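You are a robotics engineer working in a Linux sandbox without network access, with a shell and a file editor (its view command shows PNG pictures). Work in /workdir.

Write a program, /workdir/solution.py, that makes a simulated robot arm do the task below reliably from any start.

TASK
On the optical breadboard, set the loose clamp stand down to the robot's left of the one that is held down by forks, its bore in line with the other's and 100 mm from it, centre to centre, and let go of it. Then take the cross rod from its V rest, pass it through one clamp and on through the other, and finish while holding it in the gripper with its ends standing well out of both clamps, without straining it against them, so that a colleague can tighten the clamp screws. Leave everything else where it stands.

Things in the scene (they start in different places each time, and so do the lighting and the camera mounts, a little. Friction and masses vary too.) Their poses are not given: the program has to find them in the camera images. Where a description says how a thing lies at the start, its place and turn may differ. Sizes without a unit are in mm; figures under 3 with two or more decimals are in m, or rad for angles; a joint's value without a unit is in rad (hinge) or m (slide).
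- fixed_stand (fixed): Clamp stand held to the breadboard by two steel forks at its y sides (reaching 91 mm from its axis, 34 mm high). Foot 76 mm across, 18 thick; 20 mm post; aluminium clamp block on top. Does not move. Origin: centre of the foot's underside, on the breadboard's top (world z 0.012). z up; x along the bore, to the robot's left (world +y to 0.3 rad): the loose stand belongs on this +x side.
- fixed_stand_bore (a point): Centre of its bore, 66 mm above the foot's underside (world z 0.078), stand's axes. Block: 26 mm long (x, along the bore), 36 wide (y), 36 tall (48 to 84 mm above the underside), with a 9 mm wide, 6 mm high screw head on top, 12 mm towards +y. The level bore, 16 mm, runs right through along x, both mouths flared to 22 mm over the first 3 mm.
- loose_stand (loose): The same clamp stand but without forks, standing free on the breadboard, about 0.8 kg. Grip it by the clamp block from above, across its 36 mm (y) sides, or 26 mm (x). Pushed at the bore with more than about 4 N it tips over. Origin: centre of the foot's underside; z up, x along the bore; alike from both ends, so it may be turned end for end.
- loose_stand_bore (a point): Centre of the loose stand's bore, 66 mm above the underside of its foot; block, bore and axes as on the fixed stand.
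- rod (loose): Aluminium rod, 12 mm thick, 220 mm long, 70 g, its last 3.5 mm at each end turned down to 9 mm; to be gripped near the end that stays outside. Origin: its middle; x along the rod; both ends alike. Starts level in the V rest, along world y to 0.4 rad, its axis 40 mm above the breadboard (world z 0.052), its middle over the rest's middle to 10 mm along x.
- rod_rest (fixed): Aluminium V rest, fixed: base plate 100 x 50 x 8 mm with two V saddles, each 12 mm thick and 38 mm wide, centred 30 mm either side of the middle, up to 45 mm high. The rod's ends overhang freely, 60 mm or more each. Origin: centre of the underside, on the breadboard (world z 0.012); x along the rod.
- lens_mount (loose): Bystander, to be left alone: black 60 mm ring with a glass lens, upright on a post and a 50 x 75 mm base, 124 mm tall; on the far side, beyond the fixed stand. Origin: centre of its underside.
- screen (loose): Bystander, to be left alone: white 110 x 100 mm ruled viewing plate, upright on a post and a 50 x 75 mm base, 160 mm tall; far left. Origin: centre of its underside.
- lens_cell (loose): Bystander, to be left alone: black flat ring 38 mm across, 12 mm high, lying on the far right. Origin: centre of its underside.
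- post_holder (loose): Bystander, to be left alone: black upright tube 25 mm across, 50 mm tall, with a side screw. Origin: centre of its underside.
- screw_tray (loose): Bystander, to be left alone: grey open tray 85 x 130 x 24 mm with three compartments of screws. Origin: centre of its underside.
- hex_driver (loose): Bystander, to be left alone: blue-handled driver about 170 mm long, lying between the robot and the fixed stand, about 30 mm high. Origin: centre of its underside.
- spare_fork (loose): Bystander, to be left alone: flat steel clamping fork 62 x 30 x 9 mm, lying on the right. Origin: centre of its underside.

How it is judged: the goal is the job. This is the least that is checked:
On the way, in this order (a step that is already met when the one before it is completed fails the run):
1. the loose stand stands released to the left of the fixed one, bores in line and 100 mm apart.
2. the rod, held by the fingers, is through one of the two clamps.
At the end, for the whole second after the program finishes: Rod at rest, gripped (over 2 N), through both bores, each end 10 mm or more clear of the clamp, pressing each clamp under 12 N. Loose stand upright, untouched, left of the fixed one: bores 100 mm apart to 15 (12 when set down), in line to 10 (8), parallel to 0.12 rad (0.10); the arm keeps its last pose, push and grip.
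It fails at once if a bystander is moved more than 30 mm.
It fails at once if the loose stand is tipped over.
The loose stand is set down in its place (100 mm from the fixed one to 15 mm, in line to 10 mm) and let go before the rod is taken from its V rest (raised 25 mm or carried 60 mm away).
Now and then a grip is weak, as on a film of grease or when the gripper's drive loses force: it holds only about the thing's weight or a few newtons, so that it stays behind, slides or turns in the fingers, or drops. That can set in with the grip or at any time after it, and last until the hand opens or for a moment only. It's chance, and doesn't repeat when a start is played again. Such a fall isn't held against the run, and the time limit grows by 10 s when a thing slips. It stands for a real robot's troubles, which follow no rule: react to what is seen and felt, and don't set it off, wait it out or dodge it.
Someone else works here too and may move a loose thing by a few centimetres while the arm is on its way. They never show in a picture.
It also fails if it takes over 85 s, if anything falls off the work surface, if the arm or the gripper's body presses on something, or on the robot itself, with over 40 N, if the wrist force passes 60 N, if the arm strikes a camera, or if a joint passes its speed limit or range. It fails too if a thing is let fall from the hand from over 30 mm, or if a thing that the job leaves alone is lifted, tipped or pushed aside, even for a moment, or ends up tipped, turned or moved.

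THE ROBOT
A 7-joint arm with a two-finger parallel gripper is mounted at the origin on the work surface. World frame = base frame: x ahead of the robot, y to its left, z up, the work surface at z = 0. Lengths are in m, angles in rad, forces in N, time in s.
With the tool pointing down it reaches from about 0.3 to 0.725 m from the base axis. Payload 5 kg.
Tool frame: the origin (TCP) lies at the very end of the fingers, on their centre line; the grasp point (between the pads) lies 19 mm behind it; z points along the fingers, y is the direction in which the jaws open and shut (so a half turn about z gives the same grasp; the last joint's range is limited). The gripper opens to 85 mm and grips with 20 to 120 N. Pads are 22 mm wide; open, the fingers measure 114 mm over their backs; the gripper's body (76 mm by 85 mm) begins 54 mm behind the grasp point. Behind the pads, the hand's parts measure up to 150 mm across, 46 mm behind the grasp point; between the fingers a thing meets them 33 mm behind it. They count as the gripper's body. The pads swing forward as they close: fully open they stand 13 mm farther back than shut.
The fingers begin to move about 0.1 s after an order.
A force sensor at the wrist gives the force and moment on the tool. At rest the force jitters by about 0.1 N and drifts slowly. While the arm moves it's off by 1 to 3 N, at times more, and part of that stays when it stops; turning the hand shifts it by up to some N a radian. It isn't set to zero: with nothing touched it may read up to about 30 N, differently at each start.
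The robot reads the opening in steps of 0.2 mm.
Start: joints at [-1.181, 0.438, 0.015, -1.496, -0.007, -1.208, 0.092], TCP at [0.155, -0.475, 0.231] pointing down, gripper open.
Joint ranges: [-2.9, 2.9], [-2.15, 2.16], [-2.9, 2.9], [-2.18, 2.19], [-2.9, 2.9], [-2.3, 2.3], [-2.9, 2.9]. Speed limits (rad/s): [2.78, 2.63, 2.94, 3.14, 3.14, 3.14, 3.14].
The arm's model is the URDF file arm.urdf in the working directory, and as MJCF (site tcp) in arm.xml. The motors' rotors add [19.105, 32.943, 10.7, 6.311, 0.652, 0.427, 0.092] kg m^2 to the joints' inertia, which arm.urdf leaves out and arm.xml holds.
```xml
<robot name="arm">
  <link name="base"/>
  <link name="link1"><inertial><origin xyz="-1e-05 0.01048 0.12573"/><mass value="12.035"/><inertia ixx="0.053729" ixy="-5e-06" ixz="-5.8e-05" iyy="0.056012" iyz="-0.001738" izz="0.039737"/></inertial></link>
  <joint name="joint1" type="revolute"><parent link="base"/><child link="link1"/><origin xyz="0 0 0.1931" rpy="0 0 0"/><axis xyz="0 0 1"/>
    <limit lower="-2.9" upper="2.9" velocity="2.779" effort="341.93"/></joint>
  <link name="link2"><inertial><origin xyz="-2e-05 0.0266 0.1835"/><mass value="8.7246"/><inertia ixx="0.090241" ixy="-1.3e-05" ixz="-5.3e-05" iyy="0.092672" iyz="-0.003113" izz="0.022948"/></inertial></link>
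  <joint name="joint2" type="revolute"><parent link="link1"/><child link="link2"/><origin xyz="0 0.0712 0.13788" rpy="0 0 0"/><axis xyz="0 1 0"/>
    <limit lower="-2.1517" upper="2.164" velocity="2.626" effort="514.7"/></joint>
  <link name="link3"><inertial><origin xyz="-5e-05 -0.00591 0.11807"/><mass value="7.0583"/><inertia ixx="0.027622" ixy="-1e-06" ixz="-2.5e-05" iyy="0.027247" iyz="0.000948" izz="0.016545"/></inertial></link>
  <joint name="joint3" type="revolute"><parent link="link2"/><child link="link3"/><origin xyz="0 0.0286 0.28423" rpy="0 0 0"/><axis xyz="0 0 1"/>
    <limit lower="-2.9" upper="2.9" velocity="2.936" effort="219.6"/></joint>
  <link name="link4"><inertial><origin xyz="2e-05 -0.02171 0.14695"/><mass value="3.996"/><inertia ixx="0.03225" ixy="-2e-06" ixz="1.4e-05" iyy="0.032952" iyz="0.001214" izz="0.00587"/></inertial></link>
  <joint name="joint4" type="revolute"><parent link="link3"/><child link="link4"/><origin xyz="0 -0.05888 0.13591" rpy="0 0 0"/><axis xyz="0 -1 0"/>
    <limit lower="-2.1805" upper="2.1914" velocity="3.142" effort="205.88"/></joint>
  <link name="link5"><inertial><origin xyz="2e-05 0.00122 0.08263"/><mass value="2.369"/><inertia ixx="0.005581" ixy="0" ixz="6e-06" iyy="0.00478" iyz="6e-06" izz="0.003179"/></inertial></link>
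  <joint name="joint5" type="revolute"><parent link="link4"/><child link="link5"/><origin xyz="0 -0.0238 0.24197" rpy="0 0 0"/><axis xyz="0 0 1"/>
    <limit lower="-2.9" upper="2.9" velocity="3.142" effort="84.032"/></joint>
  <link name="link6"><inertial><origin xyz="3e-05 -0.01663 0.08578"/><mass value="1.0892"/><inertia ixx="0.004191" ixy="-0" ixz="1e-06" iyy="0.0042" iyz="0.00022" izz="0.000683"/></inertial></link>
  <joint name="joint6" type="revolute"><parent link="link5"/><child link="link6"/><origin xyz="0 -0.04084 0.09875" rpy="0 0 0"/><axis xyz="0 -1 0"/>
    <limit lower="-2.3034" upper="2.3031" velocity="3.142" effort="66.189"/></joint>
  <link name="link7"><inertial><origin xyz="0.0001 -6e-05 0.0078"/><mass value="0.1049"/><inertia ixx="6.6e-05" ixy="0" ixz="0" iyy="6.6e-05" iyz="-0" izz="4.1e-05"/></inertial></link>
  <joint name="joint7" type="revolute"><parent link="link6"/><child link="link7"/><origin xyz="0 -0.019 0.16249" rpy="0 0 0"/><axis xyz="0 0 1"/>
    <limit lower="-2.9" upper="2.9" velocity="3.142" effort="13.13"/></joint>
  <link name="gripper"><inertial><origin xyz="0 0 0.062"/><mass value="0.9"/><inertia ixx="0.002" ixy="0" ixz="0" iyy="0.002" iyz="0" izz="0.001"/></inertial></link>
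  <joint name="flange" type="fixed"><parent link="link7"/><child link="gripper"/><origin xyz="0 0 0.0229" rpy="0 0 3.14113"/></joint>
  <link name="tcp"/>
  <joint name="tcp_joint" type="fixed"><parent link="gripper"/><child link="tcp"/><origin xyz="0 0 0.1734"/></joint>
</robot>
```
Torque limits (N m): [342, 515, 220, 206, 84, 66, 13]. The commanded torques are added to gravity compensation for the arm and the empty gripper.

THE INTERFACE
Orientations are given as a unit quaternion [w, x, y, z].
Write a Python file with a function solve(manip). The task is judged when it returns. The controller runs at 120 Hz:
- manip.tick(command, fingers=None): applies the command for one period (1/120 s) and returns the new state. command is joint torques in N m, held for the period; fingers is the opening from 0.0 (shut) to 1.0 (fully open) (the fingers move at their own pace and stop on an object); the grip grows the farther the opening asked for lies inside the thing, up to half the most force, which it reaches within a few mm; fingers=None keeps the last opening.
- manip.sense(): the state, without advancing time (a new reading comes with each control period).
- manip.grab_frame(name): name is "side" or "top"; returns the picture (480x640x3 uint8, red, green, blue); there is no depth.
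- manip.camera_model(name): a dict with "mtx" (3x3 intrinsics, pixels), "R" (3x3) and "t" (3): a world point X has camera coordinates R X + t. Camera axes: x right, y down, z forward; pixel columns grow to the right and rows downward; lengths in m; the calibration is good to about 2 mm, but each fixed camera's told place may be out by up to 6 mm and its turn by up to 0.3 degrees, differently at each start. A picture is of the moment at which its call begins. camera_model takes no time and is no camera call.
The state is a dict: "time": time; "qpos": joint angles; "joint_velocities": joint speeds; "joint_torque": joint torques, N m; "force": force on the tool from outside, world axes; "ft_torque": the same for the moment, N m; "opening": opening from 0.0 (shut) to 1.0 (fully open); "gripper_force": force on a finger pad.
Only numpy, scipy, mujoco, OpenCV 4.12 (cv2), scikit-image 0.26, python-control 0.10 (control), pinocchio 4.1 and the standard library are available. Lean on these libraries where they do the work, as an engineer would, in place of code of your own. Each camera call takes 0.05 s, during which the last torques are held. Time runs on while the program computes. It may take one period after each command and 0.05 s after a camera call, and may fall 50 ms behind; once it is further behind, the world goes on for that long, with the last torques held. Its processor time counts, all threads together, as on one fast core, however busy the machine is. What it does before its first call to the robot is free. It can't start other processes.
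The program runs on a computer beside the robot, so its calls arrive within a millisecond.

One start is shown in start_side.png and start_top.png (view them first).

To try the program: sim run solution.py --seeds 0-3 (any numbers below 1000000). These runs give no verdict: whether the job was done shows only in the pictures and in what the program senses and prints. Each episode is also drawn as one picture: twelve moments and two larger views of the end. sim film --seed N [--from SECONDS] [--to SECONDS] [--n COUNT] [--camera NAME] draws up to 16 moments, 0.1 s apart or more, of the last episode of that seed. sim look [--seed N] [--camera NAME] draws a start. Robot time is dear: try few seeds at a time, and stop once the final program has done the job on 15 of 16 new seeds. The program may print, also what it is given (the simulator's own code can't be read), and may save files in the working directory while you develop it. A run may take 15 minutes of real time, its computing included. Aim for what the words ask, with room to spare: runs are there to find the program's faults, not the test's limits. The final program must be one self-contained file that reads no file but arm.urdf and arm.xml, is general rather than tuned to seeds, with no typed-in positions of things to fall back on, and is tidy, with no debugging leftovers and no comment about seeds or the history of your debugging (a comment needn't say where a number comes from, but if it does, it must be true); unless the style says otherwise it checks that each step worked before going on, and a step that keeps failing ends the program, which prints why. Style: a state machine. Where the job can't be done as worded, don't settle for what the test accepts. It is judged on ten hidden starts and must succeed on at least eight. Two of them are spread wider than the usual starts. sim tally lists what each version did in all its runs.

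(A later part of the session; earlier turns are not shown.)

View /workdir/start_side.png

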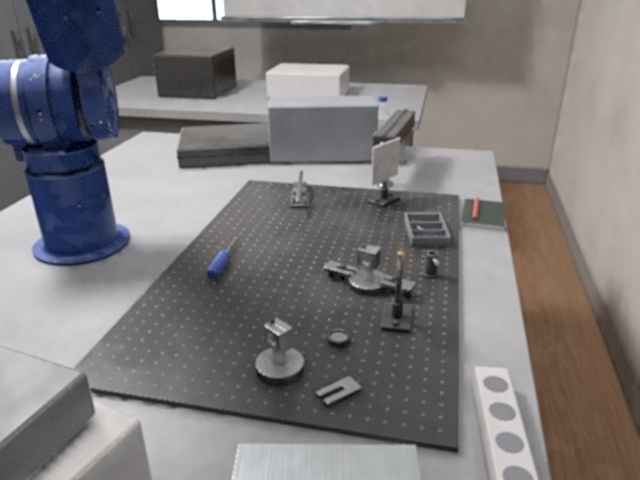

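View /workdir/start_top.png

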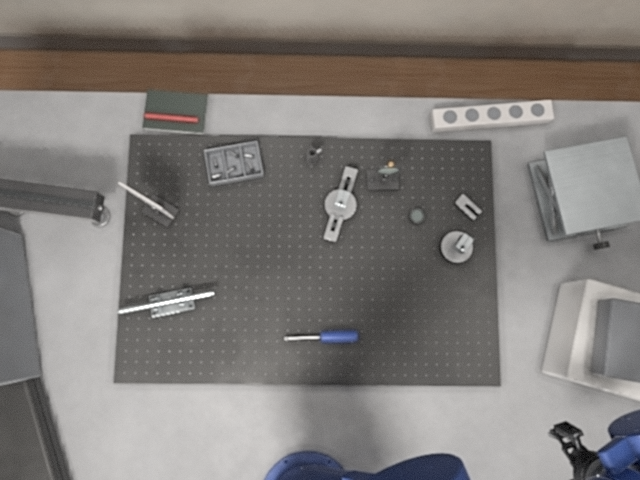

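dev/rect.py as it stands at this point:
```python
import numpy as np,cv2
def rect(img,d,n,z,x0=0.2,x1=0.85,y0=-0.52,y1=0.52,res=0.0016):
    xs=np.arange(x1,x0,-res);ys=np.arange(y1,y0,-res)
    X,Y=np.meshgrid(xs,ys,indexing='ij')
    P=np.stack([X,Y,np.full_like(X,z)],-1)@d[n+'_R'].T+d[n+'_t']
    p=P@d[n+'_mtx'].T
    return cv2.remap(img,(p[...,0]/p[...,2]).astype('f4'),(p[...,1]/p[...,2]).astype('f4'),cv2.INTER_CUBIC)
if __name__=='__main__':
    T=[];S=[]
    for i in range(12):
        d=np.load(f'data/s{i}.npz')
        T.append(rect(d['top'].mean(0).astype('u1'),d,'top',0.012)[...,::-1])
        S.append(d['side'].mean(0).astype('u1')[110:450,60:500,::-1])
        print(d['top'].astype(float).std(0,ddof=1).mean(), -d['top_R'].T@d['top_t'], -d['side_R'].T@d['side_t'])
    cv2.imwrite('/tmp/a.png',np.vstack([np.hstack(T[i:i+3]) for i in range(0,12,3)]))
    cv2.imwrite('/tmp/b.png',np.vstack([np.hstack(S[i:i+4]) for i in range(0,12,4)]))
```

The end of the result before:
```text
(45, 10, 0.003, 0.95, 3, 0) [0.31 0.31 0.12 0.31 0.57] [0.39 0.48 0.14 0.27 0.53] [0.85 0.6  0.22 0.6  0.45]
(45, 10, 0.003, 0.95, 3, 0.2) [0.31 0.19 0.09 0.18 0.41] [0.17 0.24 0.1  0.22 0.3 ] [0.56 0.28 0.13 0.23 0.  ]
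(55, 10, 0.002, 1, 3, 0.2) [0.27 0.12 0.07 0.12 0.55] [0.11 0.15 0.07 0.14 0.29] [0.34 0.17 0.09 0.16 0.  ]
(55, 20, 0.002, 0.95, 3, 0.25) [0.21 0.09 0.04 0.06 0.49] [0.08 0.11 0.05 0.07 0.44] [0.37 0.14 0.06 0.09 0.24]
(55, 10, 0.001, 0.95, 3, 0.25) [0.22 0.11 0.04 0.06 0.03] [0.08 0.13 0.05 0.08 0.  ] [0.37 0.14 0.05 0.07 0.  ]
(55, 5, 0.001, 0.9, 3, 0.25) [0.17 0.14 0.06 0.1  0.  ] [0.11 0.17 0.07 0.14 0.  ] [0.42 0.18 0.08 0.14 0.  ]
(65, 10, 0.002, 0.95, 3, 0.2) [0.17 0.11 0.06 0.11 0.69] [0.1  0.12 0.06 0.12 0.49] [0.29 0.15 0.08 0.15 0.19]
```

```bash
cd /workdir; cat > solution.py <<'E'
"""Stand the loose clamp stand beside the fixed one and pass the cross rod through both.

The top camera finds the parts, the fingers feel for the fixed stand to take out the camera's
placement error, and the wrist sensor guards every approach.  Job is the state machine.
"""
from collections import deque

import cv2
import mujoco
import numpy as np
from scipy.spatial.transform import Rotation

cv2.setNumThreads(1)

DT = 1 / 120
UP = np.array([0.0, 0.0, 1.0])

# Sizes of the parts and heights above the work surface (m).
BOARD_Z = 0.012
FOOT_R, FOOT_TOP = 0.038, BOARD_Z + 0.018
FORK_REACH, FORK_HALF, FORK_TOP = 0.092, 0.016, BOARD_Z + 0.028
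BLOCK_LEN, BLOCK_WIDTH, BLOCK_TOP = 0.026, 0.036, BOARD_Z + 0.084
BORE_Z = BOARD_Z + 0.066
ROD_LEN, ROD_R, ROD_REST_Z = 0.220, 0.006, 0.052
SPACING = 0.100
MAX_OPENING = 0.085

# How things are held and carried (m).
BLOCK_GRIP_Z = BOARD_Z + 0.051      # finger tips when round a clamp block
HOVER_Z = 0.120                     # finger tips clear of the clamp screws
TRAVEL_Z = 0.190                    # finger tips clear of everything on the breadboard
ROD_TAIL = 0.018                    # rod left behind the middle of the pads
ROD_DEPTH = 0.011                   # rod axis behind the finger tips
ROD_CARRY_Z = 0.122                 # rod axis
TIP_OUT = 0.043                     # rod standing out of the loose clamp at the end


class GiveUp(Exception):
    """The job cannot be carried on."""


def unit(angle):
    return np.array([np.cos(angle), np.sin(angle), 0.0])


def rot_z(angle):
    c, s = np.cos(angle), np.sin(angle)
    return np.array([[c, -s, 0.0], [s, c, 0.0], [0.0, 0.0, 1.0]])


def at_height(point, z):
    return np.array([point[0], point[1], z])


def wrap_half(angle):
    """The angle reduced to a quarter turn either way, for things alike from both ends."""
    return (angle + np.pi / 2) % np.pi - np.pi / 2


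def deadband(value, width):
    return value - np.clip(value, -width, width)


# ---------------------------------------------------------------------------------- vision

class View:
    """One picture with its camera.  Poses on the breadboard are (x, y, yaw)."""

    def __init__(self, rgb, model, shift):
        self.grey = np.log(cv2.cvtColor(rgb, cv2.COLOR_RGB2GRAY) + np.float32(10))
        rot = np.array(model["R"])
        self.matrix = np.array(model["mtx"]) @ np.c_[rot, model["t"] - rot @ shift]

    def project(self, points):
        p = np.asarray(points) @ self.matrix[:, :3].T + self.matrix[:, 3]
        return p[..., :2] / p[..., 2:]

    def sample(self, points):
        """Log brightness at a 2-D array of world points."""
        return cv2.remap(self.grey, self.project(points).astype(np.float32), None,
                         cv2.INTER_CUBIC, borderMode=cv2.BORDER_REPLICATE)

    def plan(self, centre, half, z, yaw=0.0):
        """The level plane at z as a map of 2 mm cells, rows along yaw, and the matrix that
        turns (column, row, 1) into a world point."""
        rows, cols = 0.002 * unit(yaw), 0.002 * unit(yaw + np.pi / 2)
        n, m = int(half[0] / 0.002), int(half[1] / 0.002)
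        to_world = np.c_[cols, rows, at_height(centre, z) - n * rows - m * cols]
        image = cv2.warpPerspective(self.grey, self.matrix @ np.r_[to_world, [[0, 0, 1]]],
                                    (2 * m + 1, 2 * n + 1), borderMode=cv2.BORDER_REPLICATE,
                                    flags=cv2.INTER_LINEAR | cv2.WARP_INVERSE_MAP)
        return image, to_world

    def step_down(self, points, normals, gap, scale):
        """How clearly (-1 to 1) the picture darkens across each point along its normal."""
        return np.tanh((self.sample(points - gap * normals)
                        - self.sample(points + gap * normals)) / scale)

    def edges(self, points, normals, reach):
        """Offset and contrast of the strongest bright-to-dark edge along each normal."""
        s = np.arange(-reach - 0.001, reach + 0.00101, 0.00025)
        profile = np.exp(self.sample(points[:, None] + s[:, None] * normals[:, None]))
        fall = profile[:, :-8] - profile[:, 8:]
        best, peak = fall.argmax(axis=1), fall.max(axis=1)
        near = np.abs(np.arange(fall.shape[1]) - best[:, None]) <= 10
        weight = (np.maximum(fall - 0.6 * peak[:, None], 0) + 1e-9) * near
        inside = (best > 0) & (best < fall.shape[1] - 1)
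        return weight @ s[4:-4] / weight.sum(axis=1), inside * peak / profile.mean(axis=1)


def box_outline(half_x, half_y, xs, ys, z):
    """Points and outward normals: at ys on a box's x faces and at xs on its y faces."""
    rows = [(s * half_x, y, z, s, 0, 0) for s in (-1, 1) for y in ys]
    rows += [(x, s * half_y, z, 0, s, 0) for s in (-1, 1) for x in xs]
    return np.hsplit(np.array(rows, float), 2)


def mirrored(low, high, count):
    return np.r_[np.linspace(-high, -low, count), np.linspace(low, high, count)]


CIRCLE = np.array([unit(a) for a in np.linspace(0, 2 * np.pi, 60, endpoint=False)])
FOOT_OUTLINE = FOOT_R * CIRCLE + FOOT_TOP * UP, CIRCLE
FORK_OUTLINE = box_outline(FORK_HALF, FORK_REACH, np.linspace(-0.01, 0.01, 7),
                           mirrored(0.044, 0.086, 15), FORK_TOP)
BLOCK_OUTLINE = box_outline(BLOCK_LEN / 2, BLOCK_WIDTH / 2, np.linspace(-0.010, 0.010, 8),
                            np.linspace(-0.015, 0.015, 11), BLOCK_TOP)


def fit_outline(view, outline, pose):
    """Refine a pose so that the outline lies on the picture's edges.
    Returns the pose and the share of the outline that was found."""
    pose = np.array(pose, float)
    for reach in (0.006, 0.004, 0.004):
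        points, normals = (part @ rot_z(pose[2]).T for part in outline)
        offset, contrast = view.edges(points + at_height(pose, 0), normals, reach)
        # Unknowns: x, y, yaw, and a swelling of the outline that absorbs glare and shading.
        design = np.c_[normals[:, :2], np.cross(points, normals)[:, 2], np.ones(len(points))]
        weight = trust = np.clip(contrast / 0.15, 0, 1) ** 2
        for _ in range(5):
            normal = design.T @ (weight[:, None] * design) + np.diag([1e-2, 1e-2, 1e-6, 1e-1])
            change = np.linalg.solve(normal, design.T @ (weight * offset))
            residual = offset - design @ change
            weight = trust / (1 + (residual / 0.0005) ** 2)
        pose += change[:3]
    return pose, np.mean((np.abs(residual) < 0.0012) & (contrast > 0.06))


def turned(points, yaws):
    """The points turned by each of the yaws."""
    return points @ np.array([rot_z(yaw).T for yaw in yaws])


def find_feet(view, centre, half):
    """Centres of the bright discs of a stand's size, the clearest first."""
    image, to_world = view.plan(centre, half, FOOT_TOP)
    gx, gy = cv2.Sobel(image, -1, 1, 0) / 8, cv2.Sobel(image, -1, 0, 1) / 8
    size = np.hypot(gx, gy) + 0.03
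    x, y = np.meshgrid(*[np.arange(-22, 23) * 0.002] * 2)
    r = np.hypot(x, y) + 1e-9
    ring = np.exp(-0.5 * ((r - FOOT_R) / 0.0015) ** 2)
    ring /= ring.sum() * r
    score = -cv2.filter2D(gx / size, -1, ring * x) - cv2.filter2D(gy / size, -1, ring * y)
    feet = []
    while score.max() > 0.4:
        cell = cv2.minMaxLoc(score)[3]
        feet.append(to_world @ [*cell, 1])
        cv2.circle(score, cell, 30, -1, -1)
    return feet


def find_fixed_stand(view, centre, half):
    """Pose of the stand that has a fork on each side, or None."""
    yaws = np.pi / 2 + np.arange(-0.8, 0.8, 0.02)
    points, normals = (turned(part, yaws) for part in FORK_OUTLINE)
    for foot in find_feet(view, centre, half):
        score = view.step_down(points + at_height(foot, 0), normals, 0.003, 0.15).mean(axis=1)
        if score.max() > 0.55:
            pose, found = fit_outline(view, FORK_OUTLINE, [*foot[:2], yaws[score.argmax()]])
            if found > 0.6:
                return pose
    return None


def find_loose_stand(view, centre, half, fixed):
    """Pose of the other stand, or None.  Its dark screw head and block edges give the yaw."""
    yaws = np.arange(0, 2 * np.pi, 0.02)
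    head = np.array([0, 0.012, BLOCK_TOP + 0.004])
    points, normals = (turned(part, yaws) for part in BLOCK_OUTLINE)
    for foot in find_feet(view, centre, half):
        if np.linalg.norm(foot[:2] - fixed[:2]) < 0.05:
            continue
        pose, found = fit_outline(view, FOOT_OUTLINE, [*foot[:2], 0])
        origin = at_height(pose, 0)
        rim, core = (view.sample(turned(head + r * CIRCLE[::5], yaws) + origin).mean(axis=1)
                     for r in (0.0055, 0.0012))
        dark = rim - core
        if found > 0.55 and dark.max() > 0.15:
            edge = view.step_down(points + origin, normals, 0.0015, 0.1).mean(axis=1)
            pose[2] = yaws[np.argmax(dark / dark.max() + 2 * edge)]
            return pose
    return None


def rod_end_score(view, ends, outward):
    """How much each point looks like the end of a bright rod pointing outward."""
    across = np.cross(UP, outward)
    along = np.arange(0.001, 0.009, 0.001)[:, None] * outward

    def ridge(points):
        sides = [view.sample(points + s * 0.010 * across) for s in (-1, 1)]
        core = np.max([view.sample(points + s * 0.002 * across) for s in (-1, 0, 1)], axis=0)
        return (np.exp(core - (sides[0] + sides[1]) / 2) - 1).mean(axis=1)

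    inner, outer = ridge(ends[:, None] - along), ridge(ends[:, None] + along)
    return (inner - outer) / max(inner.max(), 0.4)


def find_rod(view, centre, half, z, yaws):
    """Pose of the rod lying level with its axis at height z, or None."""
    best, pose = 0.55, None
    for yaw in yaws:
        image, to_world = view.plan(centre, half, z, yaw)
        image = cv2.blur(image, (3, 3))
        ridge = np.zeros_like(image)
        ridge[:, 5:-5] = image[:, 5:-5] - np.maximum(image[:, :-10], image[:, 10:])
        score = cv2.blur(np.clip(ridge * 5, -0.3, 1), (1, int(ROD_LEN / 0.002) - 5),
                         borderType=cv2.BORDER_CONSTANT)
        _, top, _, cell = cv2.minMaxLoc(score)
        if top > best:
            best, pose = top, np.r_[(to_world @ [*cell, 1])[:2], yaw]
    if pose is None:
        return None
    flanks = box_outline(0, ROD_R - 0.001, mirrored(0.058, 0.100, 16), [], z)
    slide = np.arange(-0.03, 0.03, 0.0005)[:, None]
    for _ in range(2):
        pose, found = fit_outline(view, flanks, pose)
        axis = unit(pose[2])
        middles = at_height(pose, z) + slide * axis
        score = sum(rod_end_score(view, middles + s * ROD_LEN / 2 * axis, s * axis)
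                    for s in (-1, 1))
        pose[:2] = middles[score.argmax(), :2]
    return pose if found > 0.5 else None


def likeness(before, after, point, half):
    """Correlation of the fine detail round a world point in two pictures from one camera."""
    centre = tuple(before.project(point))
    patches = [cv2.getRectSubPix(view.grey, (2 * half[0] + 1, 2 * half[1] + 1), centre)
               for view in (before, after)]
    a, b = (cv2.GaussianBlur(p, (0, 0), 0.8) - cv2.GaussianBlur(p, (0, 0), 2.5) for p in patches)
    return np.corrcoef(a.ravel(), b.ravel())[0, 1]


# ------------------------------------------------------------------------------------- arm

class Arm:
    """Computed-torque servo with friction compensation.  A hand pose is (x, y, z, yaw, roll,
    pitch) of the TCP; with roll and pitch zero the tool points straight down."""

    BANDWIDTH = 55.0
    COULOMB = np.array([18.0, 39.0, 20.0, 12.2, 4.3, 5.0, 0.85])
    VISCOUS = np.array([22.0, 37.0, 15.0, 9.0, 1.5, 1.3, 0.38])
    MOVED = [0, 1, 3, 4, 5, 6]      # joint 3 stays put, which keeps the elbow up
    WRIST_TURN = 2.6                # the part of the last joint's range that is used

    def __init__(self, manip):
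        self.model = mujoco.MjModel.from_xml_path("arm.xml")
        self.model.opt.gravity[:] = 0
        self.data = mujoco.MjData(self.model)
        self.manip = manip
        self.state = manip.sense()
        self.q, self.qd = self.state["qpos"].copy(), np.zeros(7)
        self.friction = self.COULOMB.copy()
        self.gap = MAX_OPENING
        self.load = np.zeros(6)
        self.readings = deque([np.r_[self.state["force"], self.state["ft_torque"]]], maxlen=20)
        self.zero = self.readings[0]
        position, rot, _ = self.kinematics(self.q)
        self.pose = np.r_[position, Rotation.from_matrix(rot * [1, -1, -1]).as_euler("ZXY")]

    def kinematics(self, q):
        self.data.qpos[:] = q
        mujoco.mj_kinematics(self.model, self.data)
        mujoco.mj_comPos(self.model, self.data)
        jac = np.zeros((6, 7))
        mujoco.mj_jacSite(self.model, self.data, jac[:3], jac[3:], 0)
        return self.data.site_xpos[0].copy(), self.data.site_xmat[0].reshape(3, 3).copy(), jac

    @staticmethod
    def rotation(pose):
        return Rotation.from_euler("ZXY", pose[3:]).as_matrix() * [1, -1, -1]

    def joints_for(self, pose):
        """Joint angles for a pose close to the present one."""
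        q, goal = self.q.copy(), self.rotation(pose)
        for _ in range(2):
            position, rot, jac = self.kinematics(q)
            error = np.r_[pose[:3] - position, 0.5 * np.cross(rot.T, goal.T).sum(axis=0)]
            jac = jac[:, self.MOVED]
            q[self.MOVED] += np.linalg.solve(jac.T @ jac + 1e-6 * np.eye(6), jac.T @ error)
        low, high = self.model.jnt_range.T
        if np.any((q < low + 0.01) | (q > high - 0.01)) or q[3] > -0.12:
            raise GiveUp(f"the pose {np.round(pose, 3)} is out of reach")
        return q

    def step(self, pose):
        """Follow the pose for one control period."""
        q = self.joints_for(pose)
        qd = (q - self.q) / DT
        qdd = (qd - self.qd) / DT
        speed = self.state["joint_velocities"]
        error, w = self.q - self.state["qpos"], self.BANDWIDTH
        jac = self.kinematics(self.state["qpos"])[2]
        self.data.qvel[:] = qd
        mujoco.mj_forward(self.model, self.data)
        torque = np.zeros(7)
        mujoco.mj_mulM(self.model, self.data, torque,
                       qdd + w * w * error + 1.6 * w * ((qd + self.qd) / 2 - speed))
        # The friction level is learnt from the lag; a joint at rest needs more to break away.
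        learnt = 3 * DT * w * w * self.model.dof_armature * error * np.tanh(qd / 0.01)
        self.friction = np.clip(self.friction + learnt, 0.6 * self.COULOMB, 1.5 * self.COULOMB)
        level = self.friction * (0.95 + 0.25 * np.exp(-(speed / 0.004) ** 2))
        torque += level * np.tanh((qd + 10 * error) / 0.001) + self.VISCOUS * qd
        torque += self.data.qfrc_bias - jac.T @ self.load
        self.q, self.qd, self.pose = q, qd, np.array(pose)
        self.send(torque)

    def send(self, torque):
        self.state = self.manip.tick(torque, self.gap / MAX_OPENING)
        self.readings.append(np.r_[self.state["force"], self.state["ft_torque"]])

    def hold(self, seconds):
        for _ in range(round(seconds / DT)):
            self.step(self.pose)

    def rest(self):
        """Leave the arm to its joint friction, so that it stands while the program computes."""
        self.hold(0.05)
        self.send(-self.kinematics(self.q)[2].T @ self.load)

    @property
    def position(self):
        return self.kinematics(self.state["qpos"])[0]

    @property
    def opening(self):
        return self.state["opening"] * MAX_OPENING

    def wrench(self, samples=3):
        """Force and moment since the last tare, world axes."""
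        return np.mean(list(self.readings)[-samples:], axis=0) - self.zero

    def settled_wrench(self):
        self.hold(0.25)
        return self.wrench(20)

    def tare(self):
        self.zero = self.zero + self.settled_wrench()

    def pressed(self, limit):
        """A stop condition: the force has passed the limit."""
        return lambda: np.linalg.norm(self.wrench()[:3]) > limit

    def brake(self, velocity):
        """Come to a stop from the given change of pose per period."""
        steps = int(np.linalg.norm(velocity[:3]) / DT / 4.0 / DT) + 2
        for i in range(steps - 1, -1, -1):
            self.step(self.pose + velocity * i / steps)

    def follow(self, path, seconds, stop):
        """Run smoothly along path(0..1).  False if the stop condition cut the move short."""
        steps = int(np.ceil(seconds / DT))
        for i in range(1, steps + 1):
            u, before = i / steps, self.pose
            self.step(path(u ** 3 * (10 - 15 * u + 6 * u * u)))
            if stop is not None and stop():
                self.brake(self.pose - before)
                return False
        return True

    def goal(self, position, angles):
        return np.r_[position, self.pose[3:] if angles is None else angles]

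    @staticmethod
    def duration(length, turn, speed):
        return max(1.875 * length / speed, np.sqrt(5.8 * length / 1.8), 1.875 * turn / 2.3,
                   np.sqrt(5.8 * turn / 8.0), 0.25)

    def move(self, position, angles=None, speed=0.5, stop=None):
        """Move in a straight line."""
        start = self.pose
        change = self.goal(position, angles) - start
        seconds = self.duration(np.linalg.norm(change[:3]), np.abs(change[3:]).max(), speed)
        return self.follow(lambda u: start + u * change, seconds, stop)

    def swing(self, position, angles=None, speed=0.7, stop=None):
        """Move round the base, so that a long move keeps its distance from it."""
        start, end = (np.r_[np.hypot(p[0], p[1]), np.arctan2(p[1], p[0]), p[2:]]
                      for p in (self.pose, self.goal(position, angles)))
        change = end - start

        def path(u):
            p = start + u * change
            return np.r_[p[0] * unit(p[1])[:2], p[2:]]

        length = np.linalg.norm(change[:3] * [1, (start[0] + end[0]) / 2, 1])
        turn = max(abs(change[3] - change[1]), abs(change[1]), *np.abs(change[4:]))
        return self.follow(path, self.duration(length, turn, speed), stop)

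    def rise(self, z, stop=None):
        return self.pose[2] > z - 0.001 or self.move(at_height(self.pose, z), stop=stop)

    def creep(self, direction, distance, speed, stop):
        """Advance steadily until the stop condition holds; the TCP there, or None."""
        travelled, velocity, found = 0.0, 0.0, None
        while found is None and travelled < distance:
            velocity = min(speed, velocity + 0.5 * DT)
            travelled += velocity * DT
            self.step(self.pose + np.r_[velocity * DT * direction, 0, 0, 0])
            if stop():
                found = self.position
        self.brake(np.r_[velocity * DT * direction, 0, 0, 0])
        return found

    def set_gap(self, gap):
        """Open or close the fingers and wait for them."""
        self.gap = gap
        self.hold(0.18 + abs(gap - self.opening) / 0.13)

    def grip(self, width):
        """Close on a thing, gently at the last, the hand giving way.  True if it is held."""
        self.gap = min(self.gap, width + 0.010)
        while self.opening > width + 0.022 and self.state["gripper_force"] < 1:
            self.step(self.pose)
        velocity = np.zeros(3)
        for _ in range(round(0.9 / DT)):
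            self.gap = max(self.gap - 0.03 * DT, width - 0.008)
            velocity += 0.3 * (0.0004 * deadband(self.wrench(1)[:3], 2.0) - velocity)
            self.step(self.pose + np.r_[velocity * DT, 0, 0, 0])
        self.brake(np.r_[velocity * DT, 0, 0, 0])
        return self.holds(width)

    def holds(self, width):
        return abs(self.opening - width) < 0.003

    def yaw_for(self, yaw, position, period=np.pi):
        """The equivalent of a hand yaw that the wrist can reach there with the least turning."""
        bearing = np.arctan2(position[1], position[0])
        options = [y for y in yaw + period * np.arange(-6, 7)
                   if abs(y - bearing) < self.WRIST_TURN]
        return min(options, key=lambda y: abs(y - self.pose[3]))

    def hides(self, q, eye, points):
        """Whether the arm, taken as a chain of spheres, comes between a camera and the points."""
        tcp = self.kinematics(q)[0]
        chain = np.r_[self.data.xpos[2:8], [tcp]]
        radii = [0.12, 0.11, 0.11, 0.075, 0.09, 0.075, 0.05]
        knots = np.linspace(0, len(radii) - 1, 40)
        spheres = np.array([np.interp(knots, range(len(radii)), column)
                            for column in np.c_[chain - eye, radii].T]).T
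        rays = np.array(points) - eye
        rays /= np.linalg.norm(rays, axis=1, keepdims=True)
        miss = np.linalg.norm(np.cross(spheres[:, None, :3], rays), axis=2)
        return bool(np.any(miss < spheres[:, 3:]))


# ------------------------------------------------------------------------------------- job

class Job:
    """The state machine.  Each state is a method that returns the next state, None at the end."""

    WORKSPACE = (0.5, 0.0), (0.32, 0.58)    # centre and half sizes of the area searched
    TRIES = 4

    def __init__(self, manip):
        self.manip = manip
        self.arm = Arm(manip)
        self.shift = np.zeros(3)            # correction of the top camera's place
        self.setbacks = {}
        self.fixed = self.stand = self.rod = self.rest = None
        self.side_before = None
        self.stand_weight = 0.0
        self.rod_z = ROD_REST_Z
        self.sense = 1                      # +1 if the rod points along the tool's x, else -1
        self.depth, self.reach, self.pitch = ROD_DEPTH, ROD_LEN - ROD_TAIL, 0.0

    def run(self):
        state = self.survey
        try:
            while state is not None:
                print(f"{self.arm.state['time']:5.1f} s  {state.__name__}")
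                state = state()
            print("Done: the rod is held through both clamps.")
        except GiveUp as reason:
            self.arm.qd[:] = 0
            print(f"Stopped in {state.__name__}: {reason}.")
        self.arm.send(-self.arm.kinematics(self.arm.q)[2].T @ self.arm.load)

    def setback(self, why, state):
        """Go on with the given state unless the same trouble keeps coming back."""
        self.setbacks[why] = self.setbacks.get(why, 0) + 1
        if self.setbacks[why] >= self.TRIES:
            raise GiveUp(f"{why}, {self.TRIES} times")
        print(f"         {why}")
        return state

    # Geometry

    @property
    def along(self):
        return unit(self.fixed[2])

    @property
    def across(self):
        return unit(self.fixed[2] + np.pi / 2)

    def on_bore(self, distance, z=BORE_Z):
        """The point of the bore line that far to the left of the fixed stand."""
        return at_height(self.fixed, z) + distance * self.along

    def rod_hand(self, tip, heading, roll=0.0):
        """TCP position and hand angles that hold the rod level with its tip at a point."""
        yaw = heading + (self.sense < 0) * np.pi
        yaw += 2 * np.pi * np.round((self.arm.pose[3] - yaw) / (2 * np.pi))
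        angles = np.array([yaw, self.sense * roll, self.sense * self.pitch])
        tool_z = self.arm.rotation(np.r_[tip, angles])[:, 2]
        return tip - self.reach * unit(heading) + self.depth * tool_z, angles

    @property
    def lean(self):
        """Roll about the rod that brings the wrist nearer to the base when the reach is long."""
        distance = np.linalg.norm(self.on_bore(-ROD_LEN - 0.01)[:2])
        return -np.clip((distance - 0.62) / 0.3, 0.0, 0.5)

    # Looking

    def look(self, camera, frames=1):
        self.arm.rest()
        rgb = np.mean([self.manip.grab_frame(camera) for _ in range(frames)], 0, np.float32)
        shift = self.shift if camera == "top" else np.zeros(3)
        return View(rgb, self.manip.camera_model(camera), shift)

    def clear_view(self, points, margin):
        """Swing the arm just far enough aside for the top camera to see round the points."""
        arm, model = self.arm, self.manip.camera_model("top")
        eye = -np.array(model["R"]).T @ model["t"]
        points = [at_height(p, FOOT_TOP) + margin * c for p in points for c in CIRCLE[::10]]
        arm.rise(TRAVEL_Z, arm.pressed(25))
        arm.rest()
        bearing = np.arctan2(arm.pose[1], arm.pose[0])
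        options = sorted(np.r_[bearing, np.linspace(-1.3, 1.3, 27)], key=lambda b: abs(b - bearing))
        for option in options:
            turn = option - bearing
            if not arm.hides(arm.q + turn * np.eye(7)[0], eye, points):
                break
        if turn:
            self.swing_aside(option)

    def swing_aside(self, bearing):
        arm = self.arm
        turn = bearing - np.arctan2(arm.pose[1], arm.pose[0])
        radius = np.clip(np.hypot(*arm.pose[:2]), 0.40, 0.52)
        arm.swing(at_height(radius * unit(bearing), TRAVEL_Z + 0.02), [arm.pose[3] + turn, 0, 0])

    def look_for(self, finder, points, margin):
        """Look near the points; failing that, from a pose that leaves the whole breadboard
        in view.  Keeps a side picture, to tell later whether the thing has been moved."""
        self.clear_view(points, margin)
        for everywhere in (False, True):
            if everywhere:
                self.swing_aside(np.copysign(1.3, self.arm.pose[1]))
            self.side_before = self.look("side")
            pose = finder(self.look("top", 2), everywhere)
            if pose is not None:
                return pose
        return None

    def undisturbed(self, point, half):
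        match = likeness(self.side_before, self.look("side"), point, half)
        print("   likeness", match)
        return match > 0.6

    # States

    def survey(self):
        view = self.look("top", 3)
        self.fixed = find_fixed_stand(view, *self.WORKSPACE)
        if self.fixed is not None:
            self.stand = find_loose_stand(view, *self.WORKSPACE, self.fixed)
        self.rod = find_rod(view, self.WORKSPACE[0], (0.62, 0.40), ROD_REST_Z,
                            np.pi / 2 + np.arange(-0.72, 0.73, 0.04))
        for name, pose in (("fixed stand", self.fixed), ("loose stand", self.stand),
                           ("rod", self.rod)):
            if pose is None:
                self.swing_aside(-1.3)
                return self.setback(f"the {name} is not to be seen", self.survey)
        print("   ", self.fixed, self.stand, self.rod)
        return self.touch_fixed_stand

    def touch_fixed_stand(self):
        """Feel the fixed block's faces with the pads: one end face, then both sides."""
        arm, centre = self.arm, at_height(self.fixed, BLOCK_GRIP_Z)
        arm.rise(HOVER_Z)
        for axis, width, passes in ((self.along, BLOCK_LEN, 1), (self.across, BLOCK_WIDTH, 2)):
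            yaw = arm.yaw_for(np.arctan2(axis[1], axis[0]) + np.pi / 2, centre)
            arm.gap = width + 0.036
            arm.swing(at_height(centre, HOVER_Z), [yaw, 0, 0])
            arm.tare()
            if not arm.move(centre, speed=0.15, stop=arm.pressed(8)):
                return self.setback("the fingers met the fixed stand", self.touch_fixed_stand)
            arm.tare()
            touch = arm.creep(axis, 0.04, 0.025, lambda: arm.wrench(1)[:3] @ axis < -3)
            if touch is None:
                return self.setback("the fixed stand was not felt", self.touch_fixed_stand)
            centre += ((touch - centre) @ axis - (arm.opening - width) / 2) * axis
            print("   coarse", centre)
            if passes == 2:
                arm.move(centre)
                arm.set_gap(width + 0.005)
                touches = [arm.creep(s * axis, 0.012, 0.008,
                                     lambda: s * arm.wrench(1)[:3] @ axis < -2) for s in (1, -1)]
                if any(touch is None for touch in touches):
                    return self.setback("the fixed stand was not felt", self.touch_fixed_stand)
                centre += ((np.mean(touches, axis=0) - centre) @ axis) * axis
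                print("   fine", centre, (touches[0] - touches[1]) @ axis, arm.opening)
            arm.gap = width + 0.02
            arm.move(centre)
            arm.rise(HOVER_Z)
        self.shift[:2] = centre[:2] - self.fixed[:2]
        print("   shift", self.shift)
        for pose in (self.fixed, self.stand, self.rod):
            pose[:2] += self.shift[:2]
        self.rest = self.rod.copy()
        return self.locate_stand

    def locate_stand(self):
        """Find the loose stand, and leave it alone if it already stands in its place."""
        def finder(view, everywhere):
            area = self.WORKSPACE if everywhere else (self.stand, (0.12, 0.12))
            return find_loose_stand(view, *area, self.fixed)

        stand = self.look_for(finder, [self.stand], 0.05)
        if stand is None:
            return self.setback("the loose stand is not to be seen", self.locate_stand)
        self.stand = stand
        print("   stand", stand, self.stand_error(stand))
        return self.locate_rod if self.stand_in_place(stand) else self.grip_stand

    def stand_error(self, stand):
        offset = at_height(stand, BORE_Z) - self.on_bore(SPACING)
        return np.array([offset @ self.along, offset @ self.across,
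                         wrap_half(stand[2] - self.fixed[2])])

    def stand_in_place(self, stand):
        return np.all(np.abs(self.stand_error(stand)) < [0.005, 0.002, 0.12])

    def grip_stand(self):
        arm, target = self.arm, at_height(self.stand, BLOCK_GRIP_Z)
        arm.gap = MAX_OPENING
        arm.swing(at_height(target, HOVER_Z + 0.01), [arm.yaw_for(self.stand[2], target), 0, 0])
        arm.tare()
        if not arm.move(target, speed=0.12, stop=arm.pressed(5)):
            return self.setback("the fingers met the loose stand", self.locate_stand)
        if not self.undisturbed(at_height(target, FOOT_TOP - 0.01), (24, 10)):
            return self.setback("the loose stand has been moved", self.locate_stand)
        arm.tare()
        if not arm.grip(BLOCK_WIDTH):
            arm.set_gap(MAX_OPENING)
            return self.setback("the loose stand was not gripped", self.locate_stand)
        arm.move(arm.pose[:3] + 0.012 * UP, speed=0.06)
        wrench = arm.settled_wrench()
        self.stand_weight = -wrench[2]
        print("   lifted", wrench, arm.opening, arm.state["gripper_force"], arm.position - target)
        if self.stand_weight < 5 or arm.state["gripper_force"] < 15:
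            return self.setback("the grip on the loose stand is weak", self.set_stand_down)
        arm.load[2] = -self.stand_weight
        return self.carry_stand

    def carry_stand(self):
        """Carry the stand over the low things, or over the fixed stand if that is in the way."""
        arm, goal = self.arm, self.on_bore(SPACING, BLOCK_GRIP_Z)
        way = np.linspace(arm.pose[:2], goal[:2], 50)
        crosses = np.linalg.norm(way - self.fixed[:2], axis=1).min() < 0.075
        z = BLOCK_GRIP_Z + (0.105 if crosses else 0.062)

        def trouble():
            return not arm.holds(BLOCK_WIDTH) or np.linalg.norm(arm.wrench()[:2]) > 12

        if (arm.rise(z, trouble)
                and arm.move(at_height(goal, z), [arm.yaw_for(self.fixed[2], goal), 0, 0],
                             stop=trouble)):
            return self.set_stand_down
        return self.setback("the loose stand slipped on the way", self.set_stand_down)

    def set_stand_down(self):
        """Lower the stand until the breadboard takes its weight, and let go."""
        arm = self.arm
        if arm.holds(BLOCK_WIDTH):
            arm.tare()

            def landed():
                return arm.wrench(2)[2] > 5

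            if arm.move(at_height(arm.pose, BLOCK_GRIP_Z + 0.004), speed=0.15, stop=landed):
                arm.creep(-UP, 0.007, 0.01, landed)
            print("   landed", arm.position, arm.wrench())
        arm.load[:] = 0
        arm.set_gap(0.07)
        self.stand[:2] = arm.pose[:2]
        return self.locate_stand

    def locate_rod(self):
        def finder(view, everywhere):
            if everywhere:
                return find_rod(view, self.WORKSPACE[0], (0.6, 0.6), ROD_REST_Z,
                                np.arange(0, np.pi, 0.04))
            return find_rod(view, self.rod, (0.2, 0.1), ROD_REST_Z,
                            self.rod[2] + np.arange(-0.2, 0.21, 0.04))

        line = [at_height(self.rod, 0) + s * unit(self.rod[2]) for s in (-0.1, 0, 0.1)]
        rod = self.look_for(finder, line, 0.025)
        if rod is None:
            return self.setback("the rod is not to be seen", self.locate_rod)
        self.rod = rod
        print("   rod", rod, self.rest)
        return self.grip_rod

    def grip_rod(self):
        arm, heading = self.arm, self.rod[2]
        self.depth, self.reach, self.pitch = ROD_DEPTH, ROD_LEN - ROD_TAIL, 0.0
        tip = at_height(self.rod, self.rod_z) + ROD_LEN / 2 * unit(heading)
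        target = tip - self.reach * unit(heading) - self.depth * UP
        places = [(heading, target), (self.fixed[2], self.on_bore(-ROD_LEN)),
                  (self.fixed[2], self.on_bore(-0.04))]
        strain = {s: max(abs(yaw - (s < 0) * np.pi - np.arctan2(p[1], p[0])) for yaw, p in places)
                  for s in (1, -1)}
        usable = [s for s in strain if strain[s] < arm.WRIST_TURN] or [min(strain, key=strain.get)]
        self.sense = min(usable, key=lambda s: abs(heading - (s < 0) * np.pi - arm.pose[3]))
        arm.gap = 0.045
        arm.swing(at_height(target, HOVER_Z), [heading - (self.sense < 0) * np.pi, 0, 0])
        arm.tare()
        if not arm.move(target, speed=0.15, stop=arm.pressed(5)):
            return self.setback("the fingers met something at the rod", self.locate_rod)
        arm.tare()
        if not arm.grip(2 * ROD_R):
            arm.set_gap(0.045)
            return self.setback("the rod was not gripped", self.locate_rod)
        print("   gripped", arm.wrench(), arm.opening, arm.state["gripper_force"], arm.position - target)
        arm.move(arm.pose[:3] + 0.02 * UP, speed=0.08)
        wrench = arm.settled_wrench()
        print("   lifted", wrench, wrench[3:] @ unit(heading + np.pi / 2), arm.state["gripper_force"])
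        return self.carry_rod

    def carry_rod(self):
        arm = self.arm

        def trouble():
            return not arm.holds(2 * ROD_R) or arm.pressed(8)()

        tip = self.on_bore(0, ROD_CARRY_Z) - 0.004 * self.across
        if not (arm.rise(ROD_CARRY_Z - self.depth, trouble)
                and arm.move(*self.rod_hand(tip, self.fixed[2], self.lean), stop=trouble)):
            raise GiveUp("rod trouble")
        return self.gauge_rod

    def gauge_rod(self):
        """Lay the rod's tip on the fixed block's top to learn how far it hangs."""
        arm = self.arm
        arm.tare()
        start = arm.position
        touch = arm.creep(-UP, 0.03, 0.02, lambda: arm.wrench(2)[3:] @ self.across < -0.08)
        if touch is None:
            raise GiveUp("no touch")
        droop = ROD_CARRY_Z + touch[2] - start[2] - (BLOCK_TOP + ROD_R)
        print("   droop", droop)
        self.pitch -= droop / (self.reach - 0.005)
        arm.move(arm.pose[:3] + 0.006 * UP)
        arm.move(*self.rod_hand(self.on_bore(-0.028, BLOCK_TOP + 0.012), self.fixed[2], self.lean))
        return self.insert_rod

    def insert_rod(self):
        arm = self.arm
        arm.move(*self.rod_hand(self.on_bore(-0.028), self.fixed[2], self.lean))
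        arm.tare()
        if arm.creep(self.along, 0.028 + SPACING + BLOCK_LEN / 2 + TIP_OUT, 0.04, arm.pressed(3)) is not None:
            raise GiveUp("blocked")
        return self.check_result

    def check_result(self):
        arm = self.arm
        print("   end", arm.settled_wrench())
        view = self.look("top", 2)
        out = np.arange(0.0, 0.08, 0.0005)
        ends = np.array([self.on_bore(SPACING + BLOCK_LEN / 2 + d) for d in out])
        score = rod_end_score(view, ends, self.along)
        print("   out", out[score.argmax()], score.max())
        return None


def solve(manip):
    Job(manip).run()
E
cat > dev/run.py <<'E'
import sys, pickle, numpy as np
sys.path.insert(0,'/workdir')
import solution as S
np.set_printoptions(precision=4,suppress=True,linewidth=200)
def solve(manip, patch=None):
    log=[];frames=[];cams={}
    class M:
        def __getattr__(s,k): return getattr(manip,k)
        def grab_frame(s,n):
            f=manip.grab_frame(n);frames.append((job.arm.state['time'],n,f,job.arm.q.copy(),job.arm.pose.copy()));return f
        def tick(s,tau,f=None):
            st=manip.tick(tau,f);a=job.arm
            fr=sys._getframe()
            while fr.f_back.f_code.co_name!='run': fr=fr.f_back
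            log.append(dict(st,tau=tau,qr=a.q,pr=a.pose[:3],pose=a.pose,fing=f,tag=fr.f_code.co_name,zero=a.zero,fc=a.friction));return st
    job=S.Job(M())
    if patch: patch(job)
    try: job.run()
    finally:
        for l in log: l['pc']=job.arm.kinematics(l['qpos'])[0]
        cams={n:manip.camera_model(n) for n in('top','side')}
        name='data/r%d_%d'%(abs(cams['top']['t'][2])*1e5%1e4,len(log))
        print(name, 'fc',job.arm.friction)
        pickle.dump(log,open(name+'.pkl','wb'));pickle.dump((frames,cams,job.shift,job.fixed),open(name+'.fr','wb'))
E
cat > dev/vt.py <<'E'
import sys,time,glob; sys.path.insert(0,'/workdir')
from solution import *
np.set_printoptions(precision=4,suppress=True,linewidth=200)
for i in range(12):
    d=np.load(f'data/s{i}.npz');t=time.time()
    v=View(d['top'].astype('f4').mean(0),dict(mtx=d['top_mtx'],R=d['top_R'],t=d['top_t']),np.zeros(3))
    F=find_fixed_stand(v,*Job.WORKSPACE);L=find_loose_stand(v,*Job.WORKSPACE,F)
    R=find_rod(v,Job.WORKSPACE[0],(.62,.4),ROD_REST_Z,np.pi/2+np.arange(-.72,.73,.04))
    print(i,F,L,R,round(time.time()-t,2))
E
python dev/vt.py
```

```text
0 [ 0.5561 -0.0869  1.2778] [ 0.4069 -0.3459  1.36  ] [0.5316 0.2456 1.1698] 1.1
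1 [0.5544 0.0007 1.841 ] [ 0.5237 -0.2211  4.04  ] [0.4577 0.3531 1.5992] 0.97
2 [0.5373 0.0264 1.325 ] [ 0.3536 -0.3137  4.56  ] [0.4527 0.2477 1.2909] 0.94
3 [ 0.4641 -0.0993  1.6206] [ 0.4051 -0.2281  6.14  ] [0.4328 0.2615 1.5801] 0.93
4 [0.5744 0.0053 1.3142] [ 0.4659 -0.2096  6.18  ] [0.4133 0.252  1.547 ] 0.91
5 [0.4744 0.1483 1.4371] [0.3228 0.2746 1.44  ] [ 0.4827 -0.1312  1.3521] 0.85
6 [ 0.648  -0.1089  1.4989] [0.5801 0.2116 5.88  ] [ 0.4353 -0.3275  1.8541] 0.92
7 [0.5002 0.0276 1.4097] [ 0.3915 -0.3664  4.12  ] [0.4776 0.3219 1.395 ] 0.85
8 [0.5231 0.0231 1.741 ] [0.5125 0.2186 2.08  ] [ 0.326  -0.3596  1.3721] 0.94
9 [ 0.6304 -0.0544  1.7331] [0.5244 0.3585 3.92  ] [ 0.4312 -0.2556  1.2194] 0.98
10 [ 0.5846 -0.0766  1.3581] [ 0.5088 -0.1798  4.06  ] [0.4309 0.3297 1.4385] 1.04
11 [ 0.4432 -0.1077  1.2909] [0.3318 0.337  0.58  ] [ 0.4794 -0.284   1.58  ] 1.03
```

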